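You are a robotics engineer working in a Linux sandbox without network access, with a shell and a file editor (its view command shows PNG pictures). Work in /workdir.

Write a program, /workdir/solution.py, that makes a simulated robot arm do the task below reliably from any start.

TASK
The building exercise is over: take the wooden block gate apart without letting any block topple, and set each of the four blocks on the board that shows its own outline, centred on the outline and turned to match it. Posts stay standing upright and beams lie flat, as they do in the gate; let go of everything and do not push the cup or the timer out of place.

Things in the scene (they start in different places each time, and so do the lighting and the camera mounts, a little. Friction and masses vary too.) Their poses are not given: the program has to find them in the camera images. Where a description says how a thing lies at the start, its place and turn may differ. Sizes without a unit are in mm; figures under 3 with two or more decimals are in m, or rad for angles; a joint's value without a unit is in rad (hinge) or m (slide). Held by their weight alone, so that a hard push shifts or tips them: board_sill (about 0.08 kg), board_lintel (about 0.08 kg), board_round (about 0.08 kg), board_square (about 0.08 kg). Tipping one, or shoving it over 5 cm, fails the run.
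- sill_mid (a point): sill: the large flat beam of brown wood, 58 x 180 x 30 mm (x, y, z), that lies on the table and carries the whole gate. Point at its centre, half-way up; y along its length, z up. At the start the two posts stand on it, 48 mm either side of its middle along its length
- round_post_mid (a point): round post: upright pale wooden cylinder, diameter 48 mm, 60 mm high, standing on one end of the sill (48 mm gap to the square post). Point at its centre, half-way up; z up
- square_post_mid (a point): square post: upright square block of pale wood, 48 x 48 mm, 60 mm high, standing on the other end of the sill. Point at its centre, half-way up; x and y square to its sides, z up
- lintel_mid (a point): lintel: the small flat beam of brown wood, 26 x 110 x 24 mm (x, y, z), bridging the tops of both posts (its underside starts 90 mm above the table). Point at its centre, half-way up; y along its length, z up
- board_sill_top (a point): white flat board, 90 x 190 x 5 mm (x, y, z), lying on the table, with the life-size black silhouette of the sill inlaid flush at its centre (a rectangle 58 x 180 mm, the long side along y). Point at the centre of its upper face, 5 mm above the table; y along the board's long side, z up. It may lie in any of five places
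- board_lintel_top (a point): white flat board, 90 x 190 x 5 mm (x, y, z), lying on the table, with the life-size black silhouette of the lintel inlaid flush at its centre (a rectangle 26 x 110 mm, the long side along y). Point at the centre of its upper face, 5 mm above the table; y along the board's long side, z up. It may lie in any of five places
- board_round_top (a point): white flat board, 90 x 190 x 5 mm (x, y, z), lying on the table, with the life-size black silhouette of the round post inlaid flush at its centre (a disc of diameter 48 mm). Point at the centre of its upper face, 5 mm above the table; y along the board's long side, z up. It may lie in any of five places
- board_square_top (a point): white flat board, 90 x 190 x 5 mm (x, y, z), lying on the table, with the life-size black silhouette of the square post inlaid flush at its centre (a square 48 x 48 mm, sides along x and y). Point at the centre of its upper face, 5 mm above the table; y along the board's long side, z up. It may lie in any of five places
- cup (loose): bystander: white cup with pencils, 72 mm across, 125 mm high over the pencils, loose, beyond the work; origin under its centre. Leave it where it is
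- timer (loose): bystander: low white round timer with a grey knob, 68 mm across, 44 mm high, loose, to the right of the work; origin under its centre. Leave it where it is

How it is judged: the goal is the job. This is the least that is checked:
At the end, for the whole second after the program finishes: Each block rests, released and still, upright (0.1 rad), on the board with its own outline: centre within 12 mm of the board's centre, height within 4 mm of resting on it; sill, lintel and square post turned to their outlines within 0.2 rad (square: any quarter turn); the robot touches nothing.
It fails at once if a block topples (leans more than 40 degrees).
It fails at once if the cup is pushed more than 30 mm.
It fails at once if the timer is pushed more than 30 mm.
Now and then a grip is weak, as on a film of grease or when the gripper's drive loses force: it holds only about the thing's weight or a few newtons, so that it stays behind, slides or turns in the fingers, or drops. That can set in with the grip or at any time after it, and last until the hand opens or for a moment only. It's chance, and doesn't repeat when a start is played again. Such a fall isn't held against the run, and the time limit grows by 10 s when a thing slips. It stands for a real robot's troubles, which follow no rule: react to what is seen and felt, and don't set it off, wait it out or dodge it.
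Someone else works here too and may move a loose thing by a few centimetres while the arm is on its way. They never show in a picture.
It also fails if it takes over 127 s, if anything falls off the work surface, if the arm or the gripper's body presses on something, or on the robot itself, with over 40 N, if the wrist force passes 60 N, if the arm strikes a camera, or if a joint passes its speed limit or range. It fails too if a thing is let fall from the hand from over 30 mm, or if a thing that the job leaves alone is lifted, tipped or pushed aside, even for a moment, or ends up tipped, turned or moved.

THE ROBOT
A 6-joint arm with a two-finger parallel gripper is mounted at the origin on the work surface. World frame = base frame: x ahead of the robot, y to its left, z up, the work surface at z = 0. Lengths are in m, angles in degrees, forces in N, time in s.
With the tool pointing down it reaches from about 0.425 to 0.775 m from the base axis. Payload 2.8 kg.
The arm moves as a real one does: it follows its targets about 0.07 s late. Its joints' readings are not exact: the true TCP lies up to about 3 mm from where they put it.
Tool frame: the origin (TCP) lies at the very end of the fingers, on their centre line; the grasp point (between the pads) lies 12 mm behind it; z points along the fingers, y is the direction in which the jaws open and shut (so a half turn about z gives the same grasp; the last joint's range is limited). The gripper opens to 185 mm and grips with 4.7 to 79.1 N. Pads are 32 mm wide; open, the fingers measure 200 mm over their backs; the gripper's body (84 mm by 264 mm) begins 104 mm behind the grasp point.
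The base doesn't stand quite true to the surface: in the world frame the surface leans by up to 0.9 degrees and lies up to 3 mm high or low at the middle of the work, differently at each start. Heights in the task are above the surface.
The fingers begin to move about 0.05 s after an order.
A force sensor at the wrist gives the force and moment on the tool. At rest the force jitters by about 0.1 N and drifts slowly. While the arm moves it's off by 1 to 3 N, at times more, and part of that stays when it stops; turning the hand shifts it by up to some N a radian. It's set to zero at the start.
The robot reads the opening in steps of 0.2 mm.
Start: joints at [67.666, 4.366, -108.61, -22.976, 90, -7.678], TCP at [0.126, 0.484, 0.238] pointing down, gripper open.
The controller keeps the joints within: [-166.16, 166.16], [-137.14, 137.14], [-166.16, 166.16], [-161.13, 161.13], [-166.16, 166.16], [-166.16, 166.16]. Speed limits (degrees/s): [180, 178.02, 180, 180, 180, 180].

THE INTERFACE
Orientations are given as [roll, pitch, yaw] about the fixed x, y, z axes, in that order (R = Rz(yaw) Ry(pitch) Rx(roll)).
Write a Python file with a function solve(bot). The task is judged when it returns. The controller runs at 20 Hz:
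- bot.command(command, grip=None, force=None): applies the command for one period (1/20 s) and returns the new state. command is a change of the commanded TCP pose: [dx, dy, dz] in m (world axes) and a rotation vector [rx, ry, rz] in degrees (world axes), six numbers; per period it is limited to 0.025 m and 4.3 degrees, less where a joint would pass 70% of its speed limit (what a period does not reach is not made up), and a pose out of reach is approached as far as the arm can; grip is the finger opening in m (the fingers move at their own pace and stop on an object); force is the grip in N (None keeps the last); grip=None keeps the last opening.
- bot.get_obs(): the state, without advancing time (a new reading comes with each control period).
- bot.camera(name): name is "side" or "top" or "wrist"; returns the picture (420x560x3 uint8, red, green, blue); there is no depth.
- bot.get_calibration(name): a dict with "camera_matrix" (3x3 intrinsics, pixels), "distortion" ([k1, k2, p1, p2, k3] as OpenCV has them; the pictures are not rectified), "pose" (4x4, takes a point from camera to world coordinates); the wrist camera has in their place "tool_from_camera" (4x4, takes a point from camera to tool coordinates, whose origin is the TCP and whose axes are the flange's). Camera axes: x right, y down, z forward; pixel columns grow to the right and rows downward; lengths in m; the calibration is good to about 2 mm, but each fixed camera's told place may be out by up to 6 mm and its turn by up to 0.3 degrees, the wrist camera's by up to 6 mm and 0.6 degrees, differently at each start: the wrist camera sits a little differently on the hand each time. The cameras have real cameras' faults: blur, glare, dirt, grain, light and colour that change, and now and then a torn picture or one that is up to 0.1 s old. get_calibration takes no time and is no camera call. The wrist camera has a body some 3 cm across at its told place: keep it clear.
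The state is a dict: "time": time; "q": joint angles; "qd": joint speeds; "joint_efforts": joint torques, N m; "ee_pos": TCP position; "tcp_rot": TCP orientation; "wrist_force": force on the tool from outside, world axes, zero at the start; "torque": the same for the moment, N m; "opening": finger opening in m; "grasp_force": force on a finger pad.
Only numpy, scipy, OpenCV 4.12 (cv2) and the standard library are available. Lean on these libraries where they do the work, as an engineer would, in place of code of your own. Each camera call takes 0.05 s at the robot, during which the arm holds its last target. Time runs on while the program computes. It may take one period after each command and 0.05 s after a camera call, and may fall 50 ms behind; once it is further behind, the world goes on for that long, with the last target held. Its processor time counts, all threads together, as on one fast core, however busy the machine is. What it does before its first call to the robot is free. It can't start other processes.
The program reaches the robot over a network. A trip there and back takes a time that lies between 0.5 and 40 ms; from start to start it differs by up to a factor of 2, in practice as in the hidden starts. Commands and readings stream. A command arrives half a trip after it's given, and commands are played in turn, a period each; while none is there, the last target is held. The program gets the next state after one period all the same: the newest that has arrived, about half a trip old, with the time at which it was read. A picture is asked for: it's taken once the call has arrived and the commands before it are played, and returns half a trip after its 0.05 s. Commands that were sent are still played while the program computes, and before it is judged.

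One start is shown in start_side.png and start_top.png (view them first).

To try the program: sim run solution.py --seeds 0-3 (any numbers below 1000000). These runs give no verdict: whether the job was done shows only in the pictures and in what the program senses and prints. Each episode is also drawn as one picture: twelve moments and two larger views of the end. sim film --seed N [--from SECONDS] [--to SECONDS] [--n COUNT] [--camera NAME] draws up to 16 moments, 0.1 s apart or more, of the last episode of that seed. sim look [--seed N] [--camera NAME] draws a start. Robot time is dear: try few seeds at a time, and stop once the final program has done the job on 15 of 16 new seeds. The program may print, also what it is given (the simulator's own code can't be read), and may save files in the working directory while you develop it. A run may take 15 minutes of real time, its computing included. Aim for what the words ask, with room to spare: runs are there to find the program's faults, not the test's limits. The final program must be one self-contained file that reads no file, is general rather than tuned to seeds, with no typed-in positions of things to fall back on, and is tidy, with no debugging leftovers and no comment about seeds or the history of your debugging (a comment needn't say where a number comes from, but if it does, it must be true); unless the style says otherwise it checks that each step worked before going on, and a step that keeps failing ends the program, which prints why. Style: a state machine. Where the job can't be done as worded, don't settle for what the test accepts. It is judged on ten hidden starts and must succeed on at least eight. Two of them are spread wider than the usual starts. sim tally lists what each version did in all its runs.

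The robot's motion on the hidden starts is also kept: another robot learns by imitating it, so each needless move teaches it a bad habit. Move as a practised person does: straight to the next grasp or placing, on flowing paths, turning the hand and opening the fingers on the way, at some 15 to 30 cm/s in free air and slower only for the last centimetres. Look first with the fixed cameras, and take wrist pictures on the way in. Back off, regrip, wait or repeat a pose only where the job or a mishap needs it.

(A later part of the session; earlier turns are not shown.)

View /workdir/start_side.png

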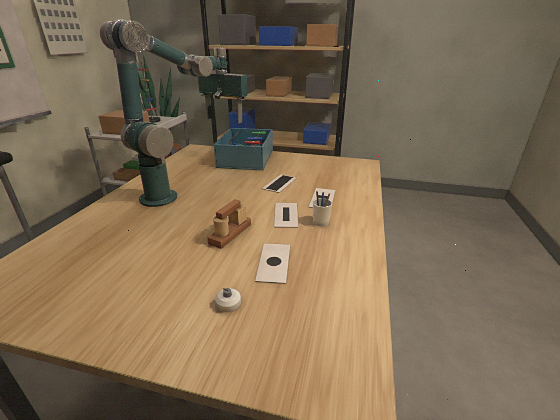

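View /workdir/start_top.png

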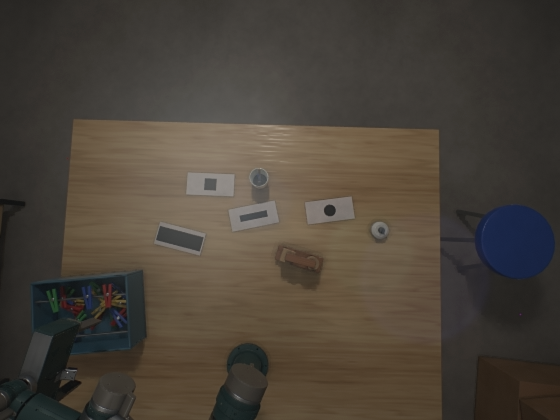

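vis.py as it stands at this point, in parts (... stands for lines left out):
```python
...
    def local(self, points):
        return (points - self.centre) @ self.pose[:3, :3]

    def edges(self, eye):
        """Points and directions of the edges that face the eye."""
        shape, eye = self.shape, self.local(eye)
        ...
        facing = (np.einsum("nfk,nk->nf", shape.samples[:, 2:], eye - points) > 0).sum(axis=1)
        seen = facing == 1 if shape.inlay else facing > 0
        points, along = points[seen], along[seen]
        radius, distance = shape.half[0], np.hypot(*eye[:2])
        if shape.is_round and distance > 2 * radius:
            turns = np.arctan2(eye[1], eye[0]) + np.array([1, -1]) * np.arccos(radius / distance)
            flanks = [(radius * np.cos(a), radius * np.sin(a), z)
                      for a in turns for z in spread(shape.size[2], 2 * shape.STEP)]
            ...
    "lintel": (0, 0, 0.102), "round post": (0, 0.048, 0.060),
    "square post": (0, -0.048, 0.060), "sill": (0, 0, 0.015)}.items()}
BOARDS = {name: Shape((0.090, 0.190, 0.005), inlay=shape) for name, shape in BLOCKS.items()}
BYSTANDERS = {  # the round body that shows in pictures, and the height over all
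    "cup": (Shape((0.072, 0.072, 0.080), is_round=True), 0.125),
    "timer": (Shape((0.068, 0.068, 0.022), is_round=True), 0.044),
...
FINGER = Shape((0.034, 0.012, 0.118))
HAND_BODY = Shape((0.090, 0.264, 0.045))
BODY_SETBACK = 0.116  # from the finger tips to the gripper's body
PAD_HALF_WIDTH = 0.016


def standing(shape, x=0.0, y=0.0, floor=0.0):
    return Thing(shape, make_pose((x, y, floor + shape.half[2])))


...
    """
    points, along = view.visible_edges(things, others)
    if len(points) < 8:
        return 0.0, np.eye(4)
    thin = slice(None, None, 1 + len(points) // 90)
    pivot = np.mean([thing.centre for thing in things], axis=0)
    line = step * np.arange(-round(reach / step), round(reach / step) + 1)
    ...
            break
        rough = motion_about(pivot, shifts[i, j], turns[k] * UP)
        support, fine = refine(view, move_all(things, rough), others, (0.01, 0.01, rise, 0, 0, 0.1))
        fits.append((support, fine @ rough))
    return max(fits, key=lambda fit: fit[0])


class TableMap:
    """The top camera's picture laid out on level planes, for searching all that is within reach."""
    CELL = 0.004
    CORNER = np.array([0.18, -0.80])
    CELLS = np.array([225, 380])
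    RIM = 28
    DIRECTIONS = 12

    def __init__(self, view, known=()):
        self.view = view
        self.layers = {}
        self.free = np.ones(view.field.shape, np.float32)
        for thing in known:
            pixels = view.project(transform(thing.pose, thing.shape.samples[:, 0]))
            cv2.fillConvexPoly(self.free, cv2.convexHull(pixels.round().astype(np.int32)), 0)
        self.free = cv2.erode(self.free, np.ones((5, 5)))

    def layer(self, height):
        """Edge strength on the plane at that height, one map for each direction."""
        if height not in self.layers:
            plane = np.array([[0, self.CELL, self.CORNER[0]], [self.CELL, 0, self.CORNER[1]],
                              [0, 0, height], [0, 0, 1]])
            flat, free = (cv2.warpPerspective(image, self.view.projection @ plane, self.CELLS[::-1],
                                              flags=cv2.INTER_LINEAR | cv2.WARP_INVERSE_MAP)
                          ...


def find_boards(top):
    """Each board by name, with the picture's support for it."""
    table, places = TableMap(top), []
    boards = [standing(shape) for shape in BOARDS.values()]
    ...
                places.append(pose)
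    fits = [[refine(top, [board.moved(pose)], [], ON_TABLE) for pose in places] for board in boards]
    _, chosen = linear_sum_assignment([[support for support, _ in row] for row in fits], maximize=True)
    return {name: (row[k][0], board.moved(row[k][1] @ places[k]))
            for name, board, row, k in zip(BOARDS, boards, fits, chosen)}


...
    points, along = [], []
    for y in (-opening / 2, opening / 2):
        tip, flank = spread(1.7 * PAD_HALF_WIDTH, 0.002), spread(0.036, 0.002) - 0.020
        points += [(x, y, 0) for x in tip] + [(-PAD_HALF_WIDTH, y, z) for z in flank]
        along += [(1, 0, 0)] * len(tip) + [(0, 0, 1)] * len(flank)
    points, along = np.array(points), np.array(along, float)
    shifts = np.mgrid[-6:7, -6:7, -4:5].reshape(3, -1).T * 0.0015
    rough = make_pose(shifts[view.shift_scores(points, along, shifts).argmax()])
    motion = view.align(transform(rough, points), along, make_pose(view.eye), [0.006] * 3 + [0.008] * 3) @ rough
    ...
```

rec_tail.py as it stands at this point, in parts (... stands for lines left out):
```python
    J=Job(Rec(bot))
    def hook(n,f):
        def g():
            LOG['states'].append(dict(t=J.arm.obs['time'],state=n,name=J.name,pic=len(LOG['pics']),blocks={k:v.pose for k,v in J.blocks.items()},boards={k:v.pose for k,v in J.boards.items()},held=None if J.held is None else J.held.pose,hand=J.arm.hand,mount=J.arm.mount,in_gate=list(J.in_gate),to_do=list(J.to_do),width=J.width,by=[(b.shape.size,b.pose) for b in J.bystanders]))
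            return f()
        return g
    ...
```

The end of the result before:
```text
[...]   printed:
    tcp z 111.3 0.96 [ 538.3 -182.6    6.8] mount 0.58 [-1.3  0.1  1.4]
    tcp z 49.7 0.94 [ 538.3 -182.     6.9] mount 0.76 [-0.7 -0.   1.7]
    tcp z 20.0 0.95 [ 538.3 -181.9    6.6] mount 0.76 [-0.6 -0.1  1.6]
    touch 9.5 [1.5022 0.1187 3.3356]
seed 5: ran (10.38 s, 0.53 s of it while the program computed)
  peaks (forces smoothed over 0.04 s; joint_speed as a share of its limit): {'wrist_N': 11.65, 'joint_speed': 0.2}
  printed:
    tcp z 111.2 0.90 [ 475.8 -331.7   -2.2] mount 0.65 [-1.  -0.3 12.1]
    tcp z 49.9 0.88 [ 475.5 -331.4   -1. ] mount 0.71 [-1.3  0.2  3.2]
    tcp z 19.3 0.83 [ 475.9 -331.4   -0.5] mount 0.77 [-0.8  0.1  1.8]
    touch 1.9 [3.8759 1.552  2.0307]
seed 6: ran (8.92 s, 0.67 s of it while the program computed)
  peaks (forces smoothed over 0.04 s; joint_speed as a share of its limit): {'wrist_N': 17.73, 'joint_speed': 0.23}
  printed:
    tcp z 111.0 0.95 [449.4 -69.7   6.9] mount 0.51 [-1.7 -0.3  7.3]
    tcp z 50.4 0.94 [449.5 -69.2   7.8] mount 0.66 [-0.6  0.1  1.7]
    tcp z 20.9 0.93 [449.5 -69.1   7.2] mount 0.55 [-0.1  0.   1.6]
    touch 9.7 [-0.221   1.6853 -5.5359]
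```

```bash
cd /workdir; python3 - <<'E'
s=open('vis.py').read()
s=s.replace("PAD_HALF_WIDTH = 0.016\n","PAD_HALF_WIDTH = 0.016\nPAD_END = -0.0026  # the pad's visible end in the tool frame, measured against touches on a board\n")
s=s.replace("points += [(x, y, 0) for x in tip] + [(-PAD_HALF_WIDTH, y, z) for z in flank]","points += [(x, y, PAD_END) for x in tip] + [(-PAD_HALF_WIDTH, y, PAD_END + z) for z in flank]")
s=s.replace("np.mgrid[-6:7, -6:7, -4:5]","np.mgrid[-6:7, -6:7, -6:7]")
s=s.replace("NEAR_TABLE = (0.01, 0.01, 0.003, 0, 0, 0.1)","NEAR_TABLE = (0.01, 0.01, 0.005, 0, 0, 0.1)\nSEEN_BEFORE = (0.01, 0.01, 0.001, 0, 0, 0.1)")
open('vis.py','w').write(s)

s=open('mot.py').read()
s=s.replace("CLEARANCE = 0.025\n","CLEARANCE = 0.030  # above things; more than a block can slide in the fingers\nBERTH = 0.024  # beside things\nRUN_IN = 0.012  # the vertical end of a route\n")
s=s.replace("(start[2], goal[2]))","(start[2], goal[2] + RUN_IN))")
s=s.replace("""for hand in way[1:]), (goal, NEAR_SPEED)]""","""for hand in way[1:]),
            (at_height(goal, goal[2] + RUN_IN), TRAVEL_SPEED), (goal, RUN_IN_SPEED)]""")
s=s.replace("TOUCH_SPEED = 0.02\n","RUN_IN_SPEED = 0.08\nTOUCH_SPEED = 0.02\n").replace("NEAR_SPEED = 0.12","NEAR_SPEED = 0.13")
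s=s.replace('''        self.sync()

    def sync(self):
        """Take the place where the resting arm is as its target."""
''','')
s=s.replace('''        self.mount = np''','''        self.camera_poses = {name: np.array(self.calibration[name]["pose"]) for name in ("top", "side")}
        self.mount = np''').replace('frames), self.calibration[name]["pose"])','frames), self.camera_poses[name])')
s=s.replace('''    def picture(self, name, frames):
        calibration = self.calibration[name]
        image = np.median([self.bot.camera(name) for _ in range(frames)], axis=0) if frames > 1 else self.bot.camera(name)
''','''    def picture(self, name, careful=False):
        """A picture and its camera matrix; if careful, the median of three, against grain and tears."""
        calibration, image = self.calibration[name], self.bot.camera(name)
        if careful:
            second, third = self.bot.camera(name), self.bot.camera(name)
            image = image.clip(np.minimum(second, third), np.maximum(second, third))
''').replace("name, frames=1)","name, careful=False)").replace("name, frames)","name, careful)").replace('self.picture("wrist", 1)','self.picture("wrist")')
s=s[:s.index("GRIP_FORCE = 25.0")]+'''GRIP_FORCE = 25.0
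TOUCH_FORCE = 4.0
BUMP_FORCE = 8.0
JAW_ROOM = 0.028  # the opening beyond the block's width
GRIP_DEPTH = {"lintel": 0.016, "round post": 0.027, "square post": 0.027, "sill": 0.019}
LEAST_DEPTH = 0.011
BODY_GAP = 0.008  # between the gripper's body and anything tall under it
LOOK_HEIGHT = 0.022  # left to go down when a wrist picture is taken
SEARCH_HEIGHT = 0.13
MOVED = 0.020  # more than the fixed cameras' error explains
SEEN = 0.35  # the least support at which a fit is believed
CLEARLY_BETTER = 0.1  # in support
PLACE_TOLERANCE = 0.006
TURN_TOLERANCE = 0.09
TRIES = 4


class State(Enum):
    SURVEY = auto()    # find everything with the fixed cameras
    CHOOSE = auto()    # pick the block to deal with next
    APPROACH = auto()  # move over the block
    SIGHT = auto()     # measure it with the wrist camera
    REACH = auto()     # go down round it
    GRIP = auto()      # close the fingers
    CARRY = auto()     # bring it over its board
    AIM = auto()       # measure the board, and the block in the hand
    SET_DOWN = auto()  # lower it until it touches
    RELEASE = auto()   # let go
    VERIFY = auto()    # see that it stands on its outline
    SEARCH = auto()    # find a block that is not where it should be
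    INSPECT = auto()   # draw back and look over the finished work
    DONE = auto()
    FAILED = auto()


class Job:
    """Each state is a method of the same name that does one step and returns the next state."""

    def __init__(self, bot):
        self.arm = Arm(bot)
        self.blocks, self.boards, self.bystanders, self.clutter = {}, {}, {}, None
        self.to_do = list(BLOCKS)
        self.in_gate = list(BLOCKS)
        self.gate_sighted = False
        self.posts_evidence = 0.0  # for the round and the square post being the right way round
        self.name = None  # the block being dealt with
        self.held = None  # that block in the tool frame, while it is in the hand
        self.setbacks = Counter()

    def run(self):
        state = State.SURVEY
        while state not in (State.DONE, State.FAILED):
            state = getattr(self, state.name.lower())()
        if state is State.DONE:
            print("Done: all four blocks stand on their outlines.")

    def setback(self, why, remedy, tries=TRIES):
        """Report a step that went wrong and go on to the remedy, unless it keeps going wrong."""
        why = f"{self.name}: {why}" if self.name else why
        self.setbacks[why] += 1
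        if self.setbacks[why] >= tries:
            print(f"Giving up, {why} (try {tries} of {tries}).")
            return State.FAILED
        print(f"At {self.arm.obs['time']:.1f} s, {why}.")
        return remedy

    # Planning

    @property
    def width(self):
        return BLOCKS[self.name].size[0]

    def other_blocks(self, *names):
        return [block for name, block in self.blocks.items() if name not in (names or [self.name])]

    def heights(self, blocks, margin):
        bystanders = [standing(BYSTANDERS[name][1], *thing.centre[:2]) for name, thing in self.bystanders.items()]
        return HeightMap(self.clutter, [*self.boards.values(), *bystanders, *blocks], margin)

    def yaws_for(self, place, yaw):
        """The hand's possible yaws at the place that are, for this block, as good as the given one."""
        shape = BLOCKS[self.name]
        yaws = self.arm.hand[3] + fan(180, 15) if shape.is_round else yaw + np.arange(0, 6, shape.symmetry)
        bearing = np.arctan2(place[1], place[0])
        turns = wrap(yaws - bearing)
        return bearing + turns[np.abs(turns) < WRIST_TURN]

    def handiest(self, hands):
        """Of the hand positions that leave the fingers room, the one that takes the least turn."""
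        hands = np.array(hands)
        lowest = self.heights(self.other_blocks(), BERTH / 2).lowest(hands, finger_tips(self.width + JAW_ROOM))
        return hands[np.argmin(np.abs(hands[:, 3] - self.arm.hand[3]) + 10 * (lowest > hands[:, 2] + 0.005))]

    def grasp_plan(self):
        block, board = self.blocks[self.name], self.boards[self.name]
        hand = self.handiest([(*block.centre[:2], block.top - GRIP_DEPTH[self.name], yaw, 0)
                              for yaw in self.yaws_for(block.centre, block.yaw + np.pi / 2)])
        # Grip higher if the gripper's body would come down on something tall, here or at the board.
        there = (*board.centre[:2], 0, board.yaw + np.pi / 2, 0)
        lowest = self.heights([], 2 * BERTH).lowest([hand, there], BODY_UNDERSIDE) + BODY_GAP
        lowest += block.bottom - np.array([0, board.shape.size[2]])
        return at_height(hand, min(max(hand[2], *lowest), block.top - LEAST_DEPTH))

    def place_plan(self):
        """The hand position that stands the block on its outline, however it sits in the fingers."""
        board, axis = self.boards[self.name], self.held.pose[:3, 2]
        pitch = np.clip(np.arctan2(axis[0], -axis[2]), -WRIST_TILT, WRIST_TILT)
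        level = self.held.moved(tool_pose(np.r_[0, 0, 0, 0, pitch]))
        centre = np.r_[board.centre[:2], board.top + level.half_height]
        return self.handiest([(*(centre - transform(make_pose(rotvec=yaw * UP), level.centre)), yaw, pitch)
                              for yaw in self.yaws_for(centre, board.yaw - level.yaw)])

    def travel(self, goal, blocks):
        """Move the empty hand to the goal, over the blocks and all else."""
        points = np.vstack([finger_tips(0), finger_tips(self.arm.grip), BODY_UNDERSIDE])
        self.arm.follow(plan_route(self.arm.hand, goal, self.heights(blocks, BERTH), points))

    # Sensing

    def on_outline(self):
        block, board = self.blocks[self.name], self.boards[self.name]
        turn = 0 if block.shape.is_round else wrap(block.yaw - board.yaw, block.shape.symmetry)
        return distance(block.centre, board.centre) < PLACE_TOLERANCE and abs(turn) < TURN_TOLERANCE

    def hand_empty(self):
        return self.arm.obs["opening"] < self.width - 0.005

    def open_fingers(self):
        """Open the hand. Returns whether it opened."""
        arm = self.arm
        if self.held:
            self.blocks[self.name] = self.held.moved(sensed_pose(arm.obs))
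        arm.grip, self.held = self.width + JAW_ROOM, None
        return arm.wait(lambda: arm.obs["opening"] > arm.grip - JAW_ROOM / 2, 1.0)

    def track_bystanders(self):
        """Note it if someone has moved the cup or the timer."""
        top = self.arm.fixed_view("top")
        for name, thing in self.bystanders.items():
            stays, _ = refine(top, [thing], [], ON_TABLE)
            support, motion = locate(top, [thing], [], 0.06, 0.004, [0.0], tries=1)
            dbg('by', name, stays, support, motion[:3, 3])
            if support > max(stays, SEEN) + CLEARLY_BETTER:
                self.bystanders[name] = thing.moved(motion)

    def sight_gate(self, view):
        """Fit what is left of the gate as a whole."""
        things = [self.blocks[name] for name in self.in_gate]
        support, motion = locate(view, things, self.other_blocks(*self.in_gate), 0.06, 0.004, fan(28, 4),
                                 SEEN_BEFORE if self.gate_sighted else NEAR_TABLE)
        shift = transform(motion, middle(things)) - middle(things)
        dbg('gate', support, shift)
        if support < SEEN:
            return
        self.blocks.update(zip(self.in_gate, move_all(things, motion)))
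        if not self.gate_sighted and np.hypot(*shift[:2]) < MOVED:
            error = make_pose(shift * (1, 1, 0))  # the top camera's, so shared by all that it saw
            self.arm.camera_poses["top"] = error @ self.arm.camera_poses["top"]
            for group in (self.boards, self.bystanders):
                group.update({name: thing.moved(error) for name, thing in group.items()})
        self.gate_sighted = True
        if set(POSTS) <= set(self.in_gate):
            self.tell_posts_apart(view)

    def tell_posts_apart(self, view):
        posts = [self.blocks[name] for name in POSTS]
        swapped = [Thing(post.shape, other.pose) for post, other in zip(posts, posts[::-1])]
        for pair, sign in ((posts, 1), (swapped, -1)):
            self.posts_evidence += sign * refine(view, pair, self.other_blocks(*POSTS), ON_TABLE)[0]
        dbg('posts', self.posts_evidence)
        if self.posts_evidence < 0:
            self.posts_evidence *= -1
            self.blocks.update(zip(POSTS, swapped))
            if self.name in POSTS:
                self.name = POSTS[1 - POSTS.index(self.name)]

    def sight_in_hand(self, view, tool):
        """Measure how the block sits between the pads, where it may have slid or turned."""
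        block, axes = self.held.moved(tool), tool[:3, [2, 0, 1]]
        support, motion = refine(view, [block], [], (0.001, 0.003, 0.0005, 0, 0, 0), axes)
        slipped, slip = locate(view, [block], [], 0.027, 0.003, fan(36, 6), (0.004, 0.004, 0.0005, 0, 0, 0.05), axes)
        dbg('held', support, slipped, block.moved(np.linalg.inv(tool) @ motion).centre - self.held.centre, block.moved(np.linalg.inv(tool) @ slip).centre - self.held.centre, np.degrees(block.moved(slip).lean))
        if slipped > max(support, SEEN) + CLEARLY_BETTER:
            support, motion = slipped, slip
        if support > SEEN:
            self.held = block.moved(np.linalg.inv(tool) @ motion)

    def find_near(self, view, place):
        """Support and pose of the block standing, at any turn, on whatever lies about the place."""
        shape, others = BLOCKS[self.name], self.other_blocks()
        floor = min(self.boards.values(), key=lambda board: distance(board.centre, place)).centre[2]
        stands = [(place, floor, 0.14)] + [(other.centre, other.top, other.shape.half[1] + shape.half[1])
                                           for other in others if distance(other.centre, place) < 0.15]
        turns = [0.0] if shape.is_round else np.arange(0, shape.symmetry, np.radians(5))
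        fits = [(0.0, None)]
        for centre, height, reach in stands:
            guess = standing(shape, *centre[:2], height)
            for _, motion in candidates(view, [guess], [], reach, 0.004, turns, NEAR_TABLE, tries=8, share=0.5):
                support, block = fit_block(view, guess.moved(motion), others, 0.008, 4)
                dbg('cand', support, block.centre)
                if not any(block.cuts_into(other) for other in others):
                    fits.append((support, block))
        return max(fits, key=lambda fit: fit[0])

    # States

    def survey(self):
        arm = self.arm
        top, side = arm.fixed_view("top", careful=True), arm.fixed_view("side")
        clutter = find_clutter(top)
        self.clutter = np.minimum(lay_flat(top, clutter, 0), lay_flat(top, clutter, CLUTTER_HEIGHT))
        supports = {}
        supports["boards"], self.boards = find_boards(top, 1 - clutter)
        free = (1 - clutter) * mask_out(top, self.boards.values())
        supports["gate"], pose = find_standing(top, side, list(GATE.values()), free, fan(180, 7.5)[1:])
        self.blocks = {name: block.moved(pose) for name, block in GATE.items()}
        free *= mask_out(top, self.blocks.values())
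        for name, (body, _) in BYSTANDERS.items():
            supports[name], pose = find_standing(top, side, [standing(body)], free, [0.0])
            self.bystanders[name] = standing(body).moved(pose)
            free *= mask_out(top, [self.bystanders[name]])
        fingers = View(*arm.picture("wrist", careful=True), arm.mount)
        supports["fingers"], motion = calibrate_mount(fingers, arm.obs["opening"])
        dbg('survey', supports, motion[:3, 3])
        missing = [name for name, support in supports.items() if support < SEEN]
        if missing:
            return self.setback(f"cannot make out the {missing[0]}", State.SURVEY)
        arm.mount = np.linalg.inv(motion) @ arm.mount
        return State.CHOOSE

    def choose(self):
        def leads_outward(name):
            way = (self.boards[name].centre - self.blocks[name].centre)[:2]
            return (self.blocks[name].centre - self.blocks["sill"].centre)[:2] @ way / np.linalg.norm(way)

        if not self.to_do:
            return State.INSPECT
        # Of the two posts, first the one that need not pass over the other.
        self.name = max(POSTS, key=leads_outward) if tuple(self.to_do[:2]) == POSTS else self.to_do[0]
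        return State.APPROACH

    def approach(self):
        self.arm.grip, self.arm.force = self.width + JAW_ROOM, GRIP_FORCE
        self.travel(at_height(self.grasp_plan(), self.blocks[self.name].top + LOOK_HEIGHT), self.blocks.values())
        return State.SIGHT

    def sight(self):
        for _ in range(2):
            view, _ = self.arm.wrist_view()
            if self.name in self.in_gate:
                self.sight_gate(view)
            expected = self.blocks[self.name]
            support, block = fit_block(view, expected, self.other_blocks(), 0.006, 4)
            afar, moved = fit_block(view, expected, self.other_blocks(), 0.06, 28)
            dbg('alone', support, afar, block.centre - expected.centre, moved.centre - expected.centre, view=view, things=[block] + self.other_blocks())
            if afar > support + CLEARLY_BETTER and not any(map(moved.cuts_into, self.other_blocks())):
                support, block = afar, moved
            if support > SEEN:
                break
        else:
            return self.setback("not where it was expected", State.SEARCH)
        self.blocks[self.name] = block
        if distance(block.centre, self.arm.hand) > 2 * MOVED:
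            return self.setback("it has been moved", State.APPROACH)
        return State.VERIFY if self.on_outline() else State.REACH

    def reach(self):
        arm, hand = self.arm, self.grasp_plan()
        above = at_height(hand, self.blocks[self.name].top + 0.015)
        if not arm.follow([(above, NEAR_SPEED), (hand, RUN_IN_SPEED)], arm.bump_watch(BUMP_FORCE), blend=4):
            return self.setback("the fingers met something on the way down", State.APPROACH)
        return State.GRIP

    def grip(self):
        arm, openings = self.arm, [self.arm.obs["opening"]]

        def closed():
            openings.append(arm.obs["opening"])
            pressing = arm.obs["grasp_force"] > GRIP_FORCE / 2
            stalled = len(openings) > 4 and openings[-4] - openings[-1] < 0.0005
            return self.hand_empty() or stalled or pressing and openings[-1] < self.width + 0.001

        arm.grip = 0.0
        arm.step()
        self.track_bystanders()
        arm.wait(closed, 1.0)
        dbg('grip', arm.obs['opening'] * 1000, arm.obs['grasp_force'])
        if abs(arm.obs["opening"] - self.width) > 0.004:
            return self.setback("the fingers did not close on it squarely", State.SEARCH)
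        if arm.obs["grasp_force"] < GRIP_FORCE / 2:
            self.open_fingers()
            return self.setback("the grip is weak", State.GRIP)
        # The jaws have centred the block and squared it to themselves.
        tool, block = sensed_pose(arm.obs), self.blocks[self.name]
        x, _, z = transform(np.linalg.inv(tool), block.centre)
        self.held = Thing(block.shape, make_pose((x, 0, z), (np.pi, 0, 0)) @ make_pose(rotvec=np.pi / 2 * UP))
        if self.name in self.in_gate:
            self.in_gate.remove(self.name)
        return State.CARRY

    def carry(self):
        goal = self.place_plan()
        goal[2] += LOOK_HEIGHT
        # Stop short with a long block, which would hide the end of its board from the camera.
        goal[:2] -= max(0.0, self.held.shape.half[1] - 0.082) * tool_pose(goal)[:2, 0]
        points = np.vstack([self.held.points[::3], finger_tips(self.width), BODY_UNDERSIDE])
        route = plan_route(self.arm.hand, goal, self.heights(self.other_blocks(), BERTH), points)
        if not self.arm.follow(route, self.hand_empty):
            return self.setback("it slipped out of the fingers", State.SEARCH)
        return State.AIM

    def aim(self):
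        view, tool = self.arm.wrist_view()
        if self.hand_empty():
            return self.setback("it slipped out of the fingers", State.SEARCH)
        self.sight_in_hand(view, tool)
        block, board = self.held.moved(tool), self.boards[self.name]
        support, motion = locate(view, [board], [block, *self.other_blocks(), *self.bystanders.values()],
                                 0.06, 0.004, fan(28, 4), NEAR_TABLE)
        dbg('board', support, transform(motion, board.centre) - board.centre, view=view, things=[block, board.moved(motion)])
        if support < SEEN:
            return self.setback("cannot make out its board", State.AIM)
        self.boards[self.name] = board.moved(motion)
        if distance(self.boards[self.name].centre, board.centre) > MOVED:
            return self.setback("its board has been moved", State.CARRY)
        return State.SET_DOWN

    def set_down(self):
        arm, hand = self.arm, self.place_plan()
        free_force, touched = arm.obs["wrist_force"][2], arm.bump_watch(TOUCH_FORCE)
        legs = [(at_height(hand, min(hand[2] + 0.005, max(arm.hand[2], hand[2]))), RUN_IN_SPEED),
                (at_height(hand, hand[2] - 0.009), TOUCH_SPEED)]
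        arm.follow(legs, lambda: touched() or self.hand_empty(), blend=4)
        arm.step()
        dbg('touch', arm.obs['ee_pos'] - hand[:3], arm.obs["wrist_force"][2] - free_force)
        if self.hand_empty():
            return self.setback("it slipped out of the fingers", State.SEARCH)
        # A weak grip lets the block slide up the pads unfelt, so having gone below its height counts too.
        if arm.obs["wrist_force"][2] < free_force + TOUCH_FORCE / 2 and arm.obs["ee_pos"][2] > hand[2]:
            return self.setback("it does not rest on its board yet", State.SET_DOWN)
        return State.RELEASE

    def release(self):
        if not self.open_fingers():
            return self.setback("the fingers do not open", State.RELEASE)
        return State.VERIFY

    def verify(self):
        for _ in range(2):
            view, _ = self.arm.wrist_view()
            block, board = self.blocks[self.name], self.boards[self.name]
            s1, motion = locate(view, [board], [block, *self.other_blocks()], 0.048, 0.004, fan(16, 4), SEEN_BEFORE)
            if s1 > SEEN:
                board = self.boards[self.name] = board.moved(motion)
            block = standing(block.shape, *block.centre[:2], board.top, block.yaw)
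            support, self.blocks[self.name] = fit_block(view, block, self.other_blocks(), 0.012, 8)
            dbg('verify', support, s1, (self.blocks[self.name].centre - board.centre)[:2], np.degrees(wrap(self.blocks[self.name].yaw - board.yaw, np.pi / 2)), view=view, things=[self.blocks[self.name], board])
            if support > SEEN and self.on_outline():
                self.to_do.remove(self.name)
                return State.CHOOSE
        return self.setback("not seen on its outline", State.APPROACH)

    def search(self):
        arm = self.arm
        self.open_fingers()
        if self.name in self.in_gate:
            self.in_gate.remove(self.name)
        place = self.blocks[self.name].centre
        arm.follow([(np.r_[arm.hand[:2], max(arm.hand[2], SEARCH_HEIGHT), arm.hand[3], 0], TRAVEL_SPEED)])
        arm.wait(lambda: np.abs(arm.obs["qd"]).max() < 1, 0.5)
        view = arm.wrist_view()[0]
        support, block = self.find_near(view, place)
        if block: dbg('search', support, block.centre - place, view=view, things=[block])
        if support < SEEN + CLEARLY_BETTER:
            return self.setback("cannot find it standing upright", State.SEARCH)
        self.blocks[self.name] = block
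        return State.APPROACH

    def inspect(self):
        arm = self.arm
        arm.follow([(at_height(arm.hand, self.blocks[self.name].top + 2 * CLEARANCE), TRAVEL_SPEED)])
        views = arm.fixed_view("top"), arm.fixed_view("side")
        self.to_do = [name for name in BLOCKS
                      if any(has_left(view, self.blocks[name], self.boards[name]) for view in views)]
        if self.to_do:
            self.name = self.to_do[0]
            return self.setback("it seems to have left its outline", State.CHOOSE)
        return State.DONE


def dbg(*a, **k):
    pass


def solve(bot):
    Job(bot).run()
'''
a=s.index('def wrist_yaw(');b=s.index('def finger_tips(')
s=s[:a]+s[b:]
s=s.replace("CLEARANCE = 0.030","WRIST_TILT = np.radians(15)\nCLEARANCE = 0.030")
open('mot.py','w').write(s)

s=open('vis.py').read()
a=s.index('BYSTANDERS = {');b=s.index('PAD_HALF_WIDTH =')
s=s[:a]+'''BYSTANDERS = {  # the round body that shows in pictures, and the space to keep out of
    "cup": (Shape((0.072, 0.072, 0.080), is_round=True), Shape((0.084, 0.084, 0.125), is_round=True)),
    "timer": (Shape((0.068, 0.068, 0.022), is_round=True), Shape((0.080, 0.080, 0.044), is_round=True)),
}
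'''+s[b:]
s=s.replace('''floor=0.0):
    return Thing(shape, make_pose((x, y, floor + shape.half[2])))''','''floor=0.0, yaw=0.0):
    return Thing(shape, make_pose((x, y, floor + shape.half[2]), yaw * UP))''')
s=s.replace('def wrap(','''def distance(a, b):
    """Horizontal distance."""
    return np.hypot(a[0] - b[0], a[1] - b[1])


def wrap(''').replace("radius, distance = shape.half[0]","radius, away = shape.half[0]").replace("and distance > 2","and away > 2").replace("radius / distance","radius / away")
s=s.replace('''    def edges(self, eye):''','''    def cuts_into(self, other):
        """Whether this thing and the other overlap by more than errors of measurement explain."""
        def enters(a, b):
            waist = transform(a.pose, a.shape.samples[:, 0] * (0.8, 0.8, 0))
            return (b.local(waist) @ b.shape.normals.T < b.shape.offsets).all(axis=1).any()
        return enters(self, other) or enters(other, self)

    def edges(self, eye):''')
s=s.replace('''def locate(view, things, others, reach, step, turns, slack=ON_TABLE, axes=np.eye(3), tries=3):
    """Search for a rigid group near where it is thought to be. Returns support and motion.

    The group is shifted along the first two of the axes and turned about the third.
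''','''def candidates(view, things, others, reach, step, turns, slack=ON_TABLE, axes=np.eye(3), tries=3, share=0.75):
    """Search for a rigid group near where it is thought to be. Returns (support, motion) pairs.

    The group is shifted along the first two of the axes and turned about the third. The best
    rough matches, down to a share of the top score, are then fitted closely.
''').replace("        return 0.0, np.eye(4)\n","        return [(0.0, np.eye(4))]\n").replace("< 0.75 * scores.max()","< share * scores.max()")
s=s.replace('''        fits.append((support, fine @ rough))
    return max(fits, key=lambda fit: fit[0])
''','''        fits.append((support, fine @ rough))
    return fits


def locate(*search, **options):
    """Support and motion of the best of the candidates."""
    return max(candidates(*search, **options), key=lambda fit: fit[0])


def fit_block(view, block, others, reach, degrees):
    """Support and pose of a block that has kept its height and is within that reach and turn."""
    turns = [0.0] if block.shape.is_round else fan(degrees, 4)
    support, motion = locate(view, [block], others, reach, min(0.004, reach / 4), turns, tries=2)
    return support, block.moved(motion)


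def has_left(view, block, board):
    """Whether a fixed camera clearly shows the block away from the middle of its board."""
    support, motion = locate(view, [board], [block], 0.06, 0.004, fan(12, 6), tries=1)
    if support < SEEN + CLEARLY_BETTER:
        return False
    stays, block = fit_block(view, block.moved(motion), [], 0.004, 0)
    support, found = fit_block(view, block, [], 0.06, 24)
    dbg('left', stays, support, found.centre - block.centre)
    return support > max(stays, SEEN) + 2 * CLEARLY_BETTER and distance(found.centre, block.centre) > 0.01
''')
s=s.replace("# How freely a fit","SEEN = 0.35  # the least support at which a fit is believed\nCLEARLY_BETTER = 0.1  # in support\n\n# How freely a fit")
s=s.replace('''"""Each board by name, with the picture's support for it."""''','''"""The least support among the boards, and each board by the name of its block."""''')
s=s.replace('''    return {name: (row[k][0], board.moved(row[k][1] @ places[k]))
            for name, board, row, k in zip(BOARDS, boards, fits, chosen)}''','''    found = {name: board.moved(row[k][1] @ places[k]) for name, board, row, k in zip(BOARDS, boards, fits, chosen)}
    return min(row[k][0] for row, k in zip(fits, chosen)), found''')
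open('vis.py','w').write(s)
s=open('mot.py').read().replace("SEEN = 0.35  # the least support at which a fit is believed\nCLEARLY_BETTER = 0.1  # in support\n","");open('mot.py','w').write(s)
s=open('rec_tail.py').read().replace(",width=J.width,by=[(b.shape.size,b.pose) for b in J.bystanders]",",by={k:v.pose for k,v in J.bystanders.items()}");open('rec_tail.py','w').write(s)
E
./go.sh 0 1; python3 show.py 0 1
```

View /workdir/pics/z.png

```text
seed 0: ran (34.01 s, 0.75 s of it while the program computed)
  peaks (forces smoothed over 0.04 s; joint_speed as a share of its limit): {'wrist_N': 21.1, 'joint_speed': 0.44}
  printed:
    At 27.0 s, sill: cannot make out its board.
    At 28.2 s, sill: not seen on its outline.
    Done: all four blocks stand on their outlines.
seed 0 drawn, picture: /workdir/pics/film_19_0.png
seed 1: ran (12.64 s, 4.08 s of it while the program computed)
  peaks (forces smoothed over 0.04 s; joint_speed as a share of its limit): {'wrist_N': 2.49, 'joint_speed': 0.42}
  printed:
    At 4.2 s, lintel: not where it was expected.
    At 6.3 s, lintel: not where it was expected.
    At 7.2 s, lintel: cannot find it standing upright.
    At 8.2 s, lintel: cannot find it standing upright.
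    At 9.2 s, lintel: cannot find it standing upright.
    Giving up, lintel: cannot find it standing upright (try 4 of 4).
seed 1 drawn, picture: /workdir/pics/film_20_1.png
== 0 surv 0.0 choo 0.0 appr 0.0 sigh 3.3 reac 3.4 grip 4.0 carr 4.3 aim 6.4 set_ 6.4 rele 7.3 veri 7.5 choo 7.6 appr 7.6 sigh 9.8 reac 9.9 grip 10.7 carr 10.9 aim 13.2 set_ 13.3 rele 14.3 veri 14.5 choo 14.6 appr 14.6 sigh 17.1 reac 17.2 grip 17.9 carr 18.2 aim 19.7 set_ 19.7 rele 20.6 veri 20.8 choo 20.9 appr 20.9 sigh 22.9 reac 23.0 grip 23.7 carr 24.0 aim 26.9 aim 27.0 set_ 27.1 rele 27.9 veri 28.1 appr 28.2 sigh 29.0 reac 29.1 grip 29.8 carr 30.0 aim 30.7 set_ 30.8 rele 31.5 veri 31.7 choo 31.8 insp 31.8
 0.00 None        survey boards 0.76 gate 0.57 cup 0.55 timer 0.70 finger 0.93 [-3.1  1.3 -0.4]
 3.38 lintel      gate 0.619 [-5.8 -6.1 -0.7]
 3.38 lintel      posts 0.245
 3.38 lintel      alone 0.508 0.508 [ 0.7 -0.4  0. ] [ 0.7 -0.4  0. ]
 4.08 lintel      by cup 0.699 0.699 [ 0.1 -0.5  0. ]
 4.08 lintel      by timer 0.706 0.706 [-0.1  0.1  0. ]
 4.31 lintel      grip 25.993 24.971
 6.44 lintel      held 0.528 0.808 [ 0.3  0.4 -0.1] [ 0.9  0.3 -5.1] 0.842
 6.44 lintel      board 0.902 [1.4 0.9 1.3]
 7.29 lintel      touch [ 1.5  0.  -1.7] 20.802
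 7.58 lintel      verify 0.776 0.376 [ 0.9 -3.8] 0.501
 9.86 square post gate 0.560 [ 2.  -1.2  1.3]
 9.86 square post posts 0.569
 9.86 square post alone 0.843 0.843 [-0.1  0.1  0. ] [-0.1  0.1  0. ]
10.71 square post by cup 0.720 0.720 [ 0.  -0.3  0. ]
10.71 square post by timer 0.702 0.702 [0.1 0.1 0. ]
10.94 square post grip 48.059 24.920
13.32 square post held 0.638 0.737 [-0.1  0.3 -0.5] [ 0.7  0.2 -3.5] 0.020
13.32 square post board 0.938 [1.9 0.6 2.2]
14.28 square post touch [ 1.3  0.1 -4.6] 13.291
14.56 square post verify 0.620 0.928 [1.  1.3] -0.183
17.18 round post  gate 0.692 [-0.8  0.1  0.3]
17.18 round post  alone 0.714 0.714 [0.2 0.3 0. ] [0.2 0.3 0. ]
17.98 round post  by cup 0.757 0.757 [-0.3 -1.5  0. ]
17.98 round post  by timer 0.710 0.710 [-0.   0.2  0. ]
18.22 round post  grip 47.498 25.027
19.74 round post  held 0.630 0.651 [-0.4  0.1 -0.5] [ 1.   0.1 -3. ] 1.053
19.74 round post  board 0.903 [ 2.1 -2.5  5.9]
20.59 round post  touch [ 1.4  1.4 -3.2] 16.395
20.88 round post  verify 0.712 0.906 [1.7 2.8] 7.039
23.00 sill        gate 0.209 [27.9  3.6 -0.4]
23.00 sill        alone 0.711 0.083 [-2.7  1.5  0. ] [-6.5  1.2  0. ]
23.77 sill        by cup 0.654 0.654 [ 0.5 -0.3  0. ]
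23.77 sill        by timer 0.707 0.707 [0.1 0.1 0. ]
24.00 sill        grip 57.970 24.966
26.98 sill        held 0.715 0.869 [0.9 0.  0.5] [8.6 0.1 1.7] 2.069
26.98 sill        board 0.333 [5.9 3.  1.3]
27.06 sill        held 0.875 0.874 [-0.4  0.  -0. ] [-0.4  0.  -0.1] 2.256
27.06 sill        board 0.382 [6.2 5.2 1.5]
27.86 sill        touch [ 1.  -1.4 -2.6] 6.087
28.14 sill        verify 0.700 0.849 [5.7 9.3] -3.831
28.23 sill        verify 0.718 0.884 [5.8 9. ] -3.816
29.11 sill        alone 0.509 0.509 [-0.1  0.2  0. ] [-0.1  0.2  0. ]
29.81 sill        by cup 0.592 0.592 [0.1 0.1 0. ]
29.81 sill        by timer 0.753 0.754 [ 0.3 -0.1  0. ]
30.04 sill        grip 57.970 24.991
30.82 sill        held 0.669 0.888 [0.8 0.1 0.1] [8.8 0.1 0.1] 0.531
30.82 sill        board 0.589 [-0.3  0.4 -2.9]
31.52 sill        touch [ 0.7 -0.4  0.8] 6.455
31.81 sill        verify 0.783 0.781 [ 0.9 -2.3] -0.175
32.36 sill        left 0.472 0.607 [-4.5  1.4  0. ]
32.36 sill        left 0.493 0.508 [-0.2 -0.5  0. ]
32.36 sill        left 0.832 0.831 [ 0. -0.  0.]
32.36 sill        left 0.503 0.511 [ 0.5 -2.1  0. ]
32.36 sill        left 0.666 0.660 [-0.2  0.1  0. ]
32.36 sill        left 0.778 0.779 [ 0.1 -0.1  0. ]
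32.36 sill        left 0.484 0.500 [-8.   0.1  0. ]
32.36 sill        left 0.638 0.638 [-0.   0.1  0. ]
== 1 surv 0.0 choo 0.0 appr 0.0 sigh 4.1 sear 4.2 appr 4.6 sigh 6.2 sear 6.3 sear 7.2 sear 8.2 sear 9.2
 0.00 None        survey boards 0.75 gate 0.62 cup 0.51 timer 0.65 finger 0.88 [-2.8 -4.1  1.3]
 4.17 lintel      gate 0.423 [  4.  -12.5  -3.1]
 4.17 lintel      posts 0.170
 4.17 lintel      alone 0.337 0.337 [-0.6 -0.9  0. ] [-0.6 -0.9  0. ]
 4.23 lintel      gate 0.409 [-0.2  0.4  0.2]
 4.23 lintel      posts 0.332
 4.23 lintel      alone 0.294 0.285 [-0.5 -0.9  0. ] [10.4 19.4  0. ]
 4.60 lintel      cand 0.603 [502.3 -18.2  14.3]
 4.60 lintel      cand 0.273 [ 573.4 -184.9   14.3]
 4.60 lintel      cand 0.023 [560.  -76.8  15.5]
 4.60 lintel      cand 0.002 [477.3 -15.8  14.2]
 4.60 lintel      cand 0.135 [ 577.6 -177.2   14.3]
 4.60 lintel      cand 0.065 [517.2  85.9  18.6]
 4.60 lintel      cand 0.150 [ 582.6 -167.1   14.4]
 4.60 lintel      cand 0.025 [517.2  78.4  19.3]
 4.60 lintel      cand 0.380 [594.1 -48.9  99.6]
 4.60 lintel      cand 0.284 [600.7 -60.  102.2]
 4.60 lintel      cand 0.246 [599.  -61.   98.3]
 4.60 lintel      cand 0.274 [610.1 -40.4 101.3]
 4.60 lintel      cand 0.265 [593.4 -48.2 100.8]
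 4.60 lintel      cand 0.176 [574.9  30.7  96.1]
 4.60 lintel      cand 0.206 [583.8  34.5  99.4]
 4.60 lintel      cand 0.197 [591.1 -64.7  99.9]
 4.60 lintel      cand 0.272 [ 601.4 -140.5   98.7]
 4.60 lintel      cand 0.402 [531.3 -17.7  98.2]
 4.60 lintel      cand 0.124 [ 608.6 -126.3   97.9]
 4.60 lintel      cand 0.092 [ 609.2 -124.5   98.4]
 4.60 lintel      cand 0.233 [549.9 -39.6 100.1]
 4.60 lintel      cand 0.102 [ 609.2 -124.5   98.6]
 4.60 lintel      cand 0.279 [ 601.5 -140.3   99.2]
 4.60 lintel      cand 0.153 [561.2 -20.3  98.5]
 4.60 lintel      cand 0.600 [510.5 -17.7  38.7]
 4.60 lintel      cand 0.065 [527.7  89.9  40.3]
 4.60 lintel      cand 0.048 [527.4  82.   39.8]
 4.60 lintel      cand 0.231 [ 578.8 -177.    39.8]
 4.60 lintel      cand 0.241 [ 578.8 -177.    39.2]
 4.60 lintel      cand 0.036 [527.2  72.6  39.6]
 4.60 lintel      cand 0.424 [526.7  48.3  38.8]
 4.60 lintel      cand 0.266 [ 585.3 -165.1   39.4]
 4.60 lintel      search 0.603 [-97.4  41.4 -84.9]
 6.27 lintel      alone 0.167 0.279 [5.  0.6 0. ] [-32.6  53.1   0. ]
 6.33 lintel      alone 0.085 0.322 [-7.9 -2.5  0. ] [-32.7  53.4   0. ]
 7.20 lintel      cand 0.002 [418.8  68.5  14.4]
 7.20 lintel      cand 0.151 [516.6   4.3  14.5]
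 7.20 lintel      cand 0.185 [513.2  15.2  14.1]
 7.20 lintel      cand 0.230 [442.   51.3  14.4]
 7.20 lintel      cand 0.226 [562.6 -63.2  14.5]
 7.20 lintel      cand 0.086 [513.5  30.2  15. ]
 7.20 lintel      cand 0.171 [517.9 -10.3  14.3]
 7.20 lintel      cand 0.077 [509.2  32.4  16.9]
 7.20 lintel      cand 0.218 [591.8  40.4 102.1]
 7.20 lintel      cand 0.246 [581.6  35.5  98. ]
 7.20 lintel      cand 0.165 [561.2  34.1 101.1]
 7.20 lintel      cand 0.264 [588.1  34.5 100.7]
 7.20 lintel      cand 0.107 [561.   32.4  99.7]
 7.20 lintel      cand 0.276 [591.8  28.6 100.2]
 7.20 lintel      cand 0.317 [563.3  34.8  98.2]
 7.20 lintel      cand 0.345 [565.7 -26.3  99.6]
 7.20 lintel      cand 0.252 [531.5 -11.5  97.6]
 7.20 lintel      cand 0.250 [531.2   4.2  95.2]
 7.20 lintel      cand 0.053 [503.3 -42.4  99.5]
 7.20 lintel      cand 0.342 [473.8 -91.1  97.9]
 7.20 lintel      cand 0.166 [530.8 -29.9  99.6]
 7.20 lintel      cand 0.294 [548.2   3.4  97. ]
 7.20 lintel      cand 0.333 [559.7   1.5 100.8]
 7.20 lintel      cand 0.069 [499.5 -42.7  98.6]
 7.20 lintel      cand 0.067 [522.2  73.9  41.5]
 7.20 lintel      cand 0.065 [522.3  70.2  42.4]
 7.20 lintel      cand 0.063 [546.1  45.8  38.7]
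 7.20 lintel      cand 0.129 [541.7  24.2  36.6]
 7.20 lintel      cand 0.060 [546.1  45.8  39.1]
 7.20 lintel      cand 0.034 [521.   46.8  38.8]
 7.20 lintel      cand 0.057 [543.5  81.5  39.5]
 7.20 lintel      cand 0.078 [517.3  66.8  43.6]
 7.20 lintel      search 0.345 [63.3 -8.1 85.4]
 8.17 lintel      cand 0.171 [513.4  13.3  15.1]
 8.17 lintel      cand 0.263 [429.   61.1  14.4]
 8.17 lintel      cand 0.272 [440.2  52.9  14.4]
 8.17 lintel      cand 0.186 [563.  -62.1  14.8]
 8.17 lintel      cand 0.055 [517.4  49.2  17.2]
 8.17 lintel      cand 0.067 [516.   63.9  18.5]
 8.17 lintel      cand 0.214 [515.9  -3.1  18.6]
 8.17 lintel      cand 0.066 [515.9  64.   18.6]
 8.17 lintel      cand 0.267 [567.4 -24.5 101.5]
 8.17 lintel      cand 0.239 [588.5  36.3 102.4]
 8.17 lintel      cand 0.128 [561.6  32.9 100.6]
 8.17 lintel      cand 0.126 [561.1  32.9 100.3]
 8.17 lintel      cand 0.163 [587.8  24.2 100.1]
 8.17 lintel      cand 0.277 [586.1  38.2  97.7]
 8.17 lintel      cand 0.307 [592.1  37.2  98.5]
 8.17 lintel      cand 0.256 [555.1  24.8  98.5]
 8.17 lintel      cand 0.097 [503.9 -43.7 100.5]
 8.17 lintel      cand 0.064 [530.  -20.4  98.4]
 8.17 lintel      cand 0.356 [473.9 -92.2 100. ]
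 8.17 lintel      cand 0.267 [531.3  -8.5  99.1]
 8.17 lintel      cand 0.247 [530.7  -4.9  96.7]
 8.17 lintel      cand 0.315 [532.5   5.5  95.5]
 8.17 lintel      cand 0.248 [559.7   0.8  99.1]
 8.17 lintel      cand 0.359 [549.2   0.4  96.8]
 8.17 lintel      cand 0.086 [522.5  78.3  41.5]
 8.17 lintel      cand 0.049 [543.9  64.5  37.9]
 8.17 lintel      cand 0.198 [542.1  24.9  37.4]
 8.17 lintel      cand 0.170 [521.4   5.4  43.6]
 8.17 lintel      cand 0.052 [544.2  54.6  38. ]
 8.17 lintel      cand 0.245 [521.4  -2.   43.9]
 8.17 lintel      cand 0.082 [540.5  57.4  38.6]
 8.17 lintel      cand 0.040 [521.8  51.4  42.3]
 8.17 lintel      search 0.359 [46.8 18.6 82.5]
 9.20 lintel      cand 0.194 [513.3   1.2  15.6]
 9.20 lintel      cand 0.200 [515.6  14.7  15.8]
 9.20 lintel      cand 0.106 [513.1  21.   13.4]
 9.20 lintel      cand 0.074 [515.3  60.4  16.8]
 9.20 lintel      cand 0.095 [515.3  64.4  15.9]
 9.20 lintel      cand 0.009 [417.4  69.6  14.3]
 9.20 lintel      cand 0.093 [515.7  64.3  18. ]
 9.20 lintel      cand 0.021 [540.8  66.1  13.2]
 9.20 lintel      cand 0.258 [581.6  29.8  97.9]
 9.20 lintel      cand 0.216 [592.6  32.3 100.5]
 9.20 lintel      cand 0.044 [561.6  40.6  98.5]
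 9.20 lintel      cand 0.248 [567.4  25.8  99. ]
 9.20 lintel      cand 0.234 [592.6  31.4  99.7]
 9.20 lintel      cand 0.180 [587.8  22.1 100.1]
 9.20 lintel      cand 0.332 [575.5 -20.6 101.8]
 9.20 lintel      cand 0.262 [562.6  34.4 108.5]
 9.20 lintel      cand 0.217 [531.6  -0.2  96.3]
 9.20 lintel      cand 0.342 [533.1   5.9  98. ]
 9.20 lintel      cand 0.258 [530.4  -4.8  95.8]
 9.20 lintel      cand 0.357 [559.7   1.5 100. ]
 9.20 lintel      cand 0.350 [549.2   0.3  97.1]
 9.20 lintel      cand 0.115 [530.9 -24.9  98.9]
 9.20 lintel      cand 0.122 [499.2 -35.3 102.7]
 9.20 lintel      cand 0.375 [471.6 -93.2  99.8]
 9.20 lintel      cand 0.060 [522.5  79.8  41.5]
 9.20 lintel      cand 0.054 [544.   83.3  40.9]
 9.20 lintel      cand 0.049 [544.2  59.9  38.1]
 9.20 lintel      cand 0.059 [544.4  51.8  38.5]
 9.20 lintel      cand 0.148 [517.4  61.7  43.4]
 9.20 lintel      cand 0.165 [521.3   5.5  43.2]
 9.20 lintel      cand 0.181 [541.7  14.   37.3]
 9.20 lintel      cand 0.224 [521.1  -2.5  42.3]
 9.20 lintel      search 0.375 [-30.7 -75.1  85.5]
10.51 lintel      cand 0.212 [513.3   1.1  15.2]
10.51 lintel      cand 0.204 [513.    1.   13.8]
10.51 lintel      cand 0.003 [420.8  67.2  14.3]
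10.51 lintel      cand 0.135 [514.8  18.1  15.3]
10.51 lintel      cand 0.067 [517.2  31.2  15.5]
10.51 lintel      cand 0.107 [514.8  64.8  16.1]
10.51 lintel      cand 0.291 [517.3  -9.8  14.3]
10.51 lintel      cand 0.000 [562.6 -67.7  13. ]
10.51 lintel      cand 0.041 [561.1  37.6  99.9]
10.51 lintel      cand 0.297 [571.8 -22.3 100.5]
10.51 lintel      cand 0.223 [588.7  36.8 101.2]
10.51 lintel      cand 0.209 [561.3  34.1  99.6]
10.51 lintel      cand 0.201 [588.   29.9 100.4]
10.51 lintel      cand 0.202 [587.3  32.4  98.3]
10.51 lintel      cand 0.220 [588.6  36.7 101.1]
10.51 lintel      cand 0.325 [564.8  35.   97.6]
10.51 lintel      cand 0.281 [549.3   5.  100.6]
10.51 lintel      cand 0.211 [530.6   0.1  91.8]
10.51 lintel      cand 0.165 [506.4 -39.7 101.9]
10.51 lintel      cand 0.069 [531.3 -23.5  99.9]
10.51 lintel      cand 0.362 [473.  -92.6 101.4]
10.51 lintel      cand 0.217 [530.6  -5.1  95.7]
10.51 lintel      cand 0.215 [532.1   0.3  98.4]
10.51 lintel      cand 0.347 [549.    0.3  97.1]
10.51 lintel      cand 0.047 [522.4  76.2  41.3]
10.51 lintel      cand 0.061 [543.7  68.9  38.4]
10.51 lintel      cand 0.151 [521.3   5.5  42.9]
10.51 lintel      cand 0.067 [522.   60.4  42.4]
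10.51 lintel      cand 0.081 [544.2  41.9  37.7]
10.51 lintel      cand 0.142 [542.1  24.3  38. ]
10.51 lintel      cand 0.264 [521.4  -6.   43.8]
10.51 lintel      cand 0.163 [539.   13.9  37.9]
10.51 lintel      search 0.362 [-29.3 -74.4  87.1]
```

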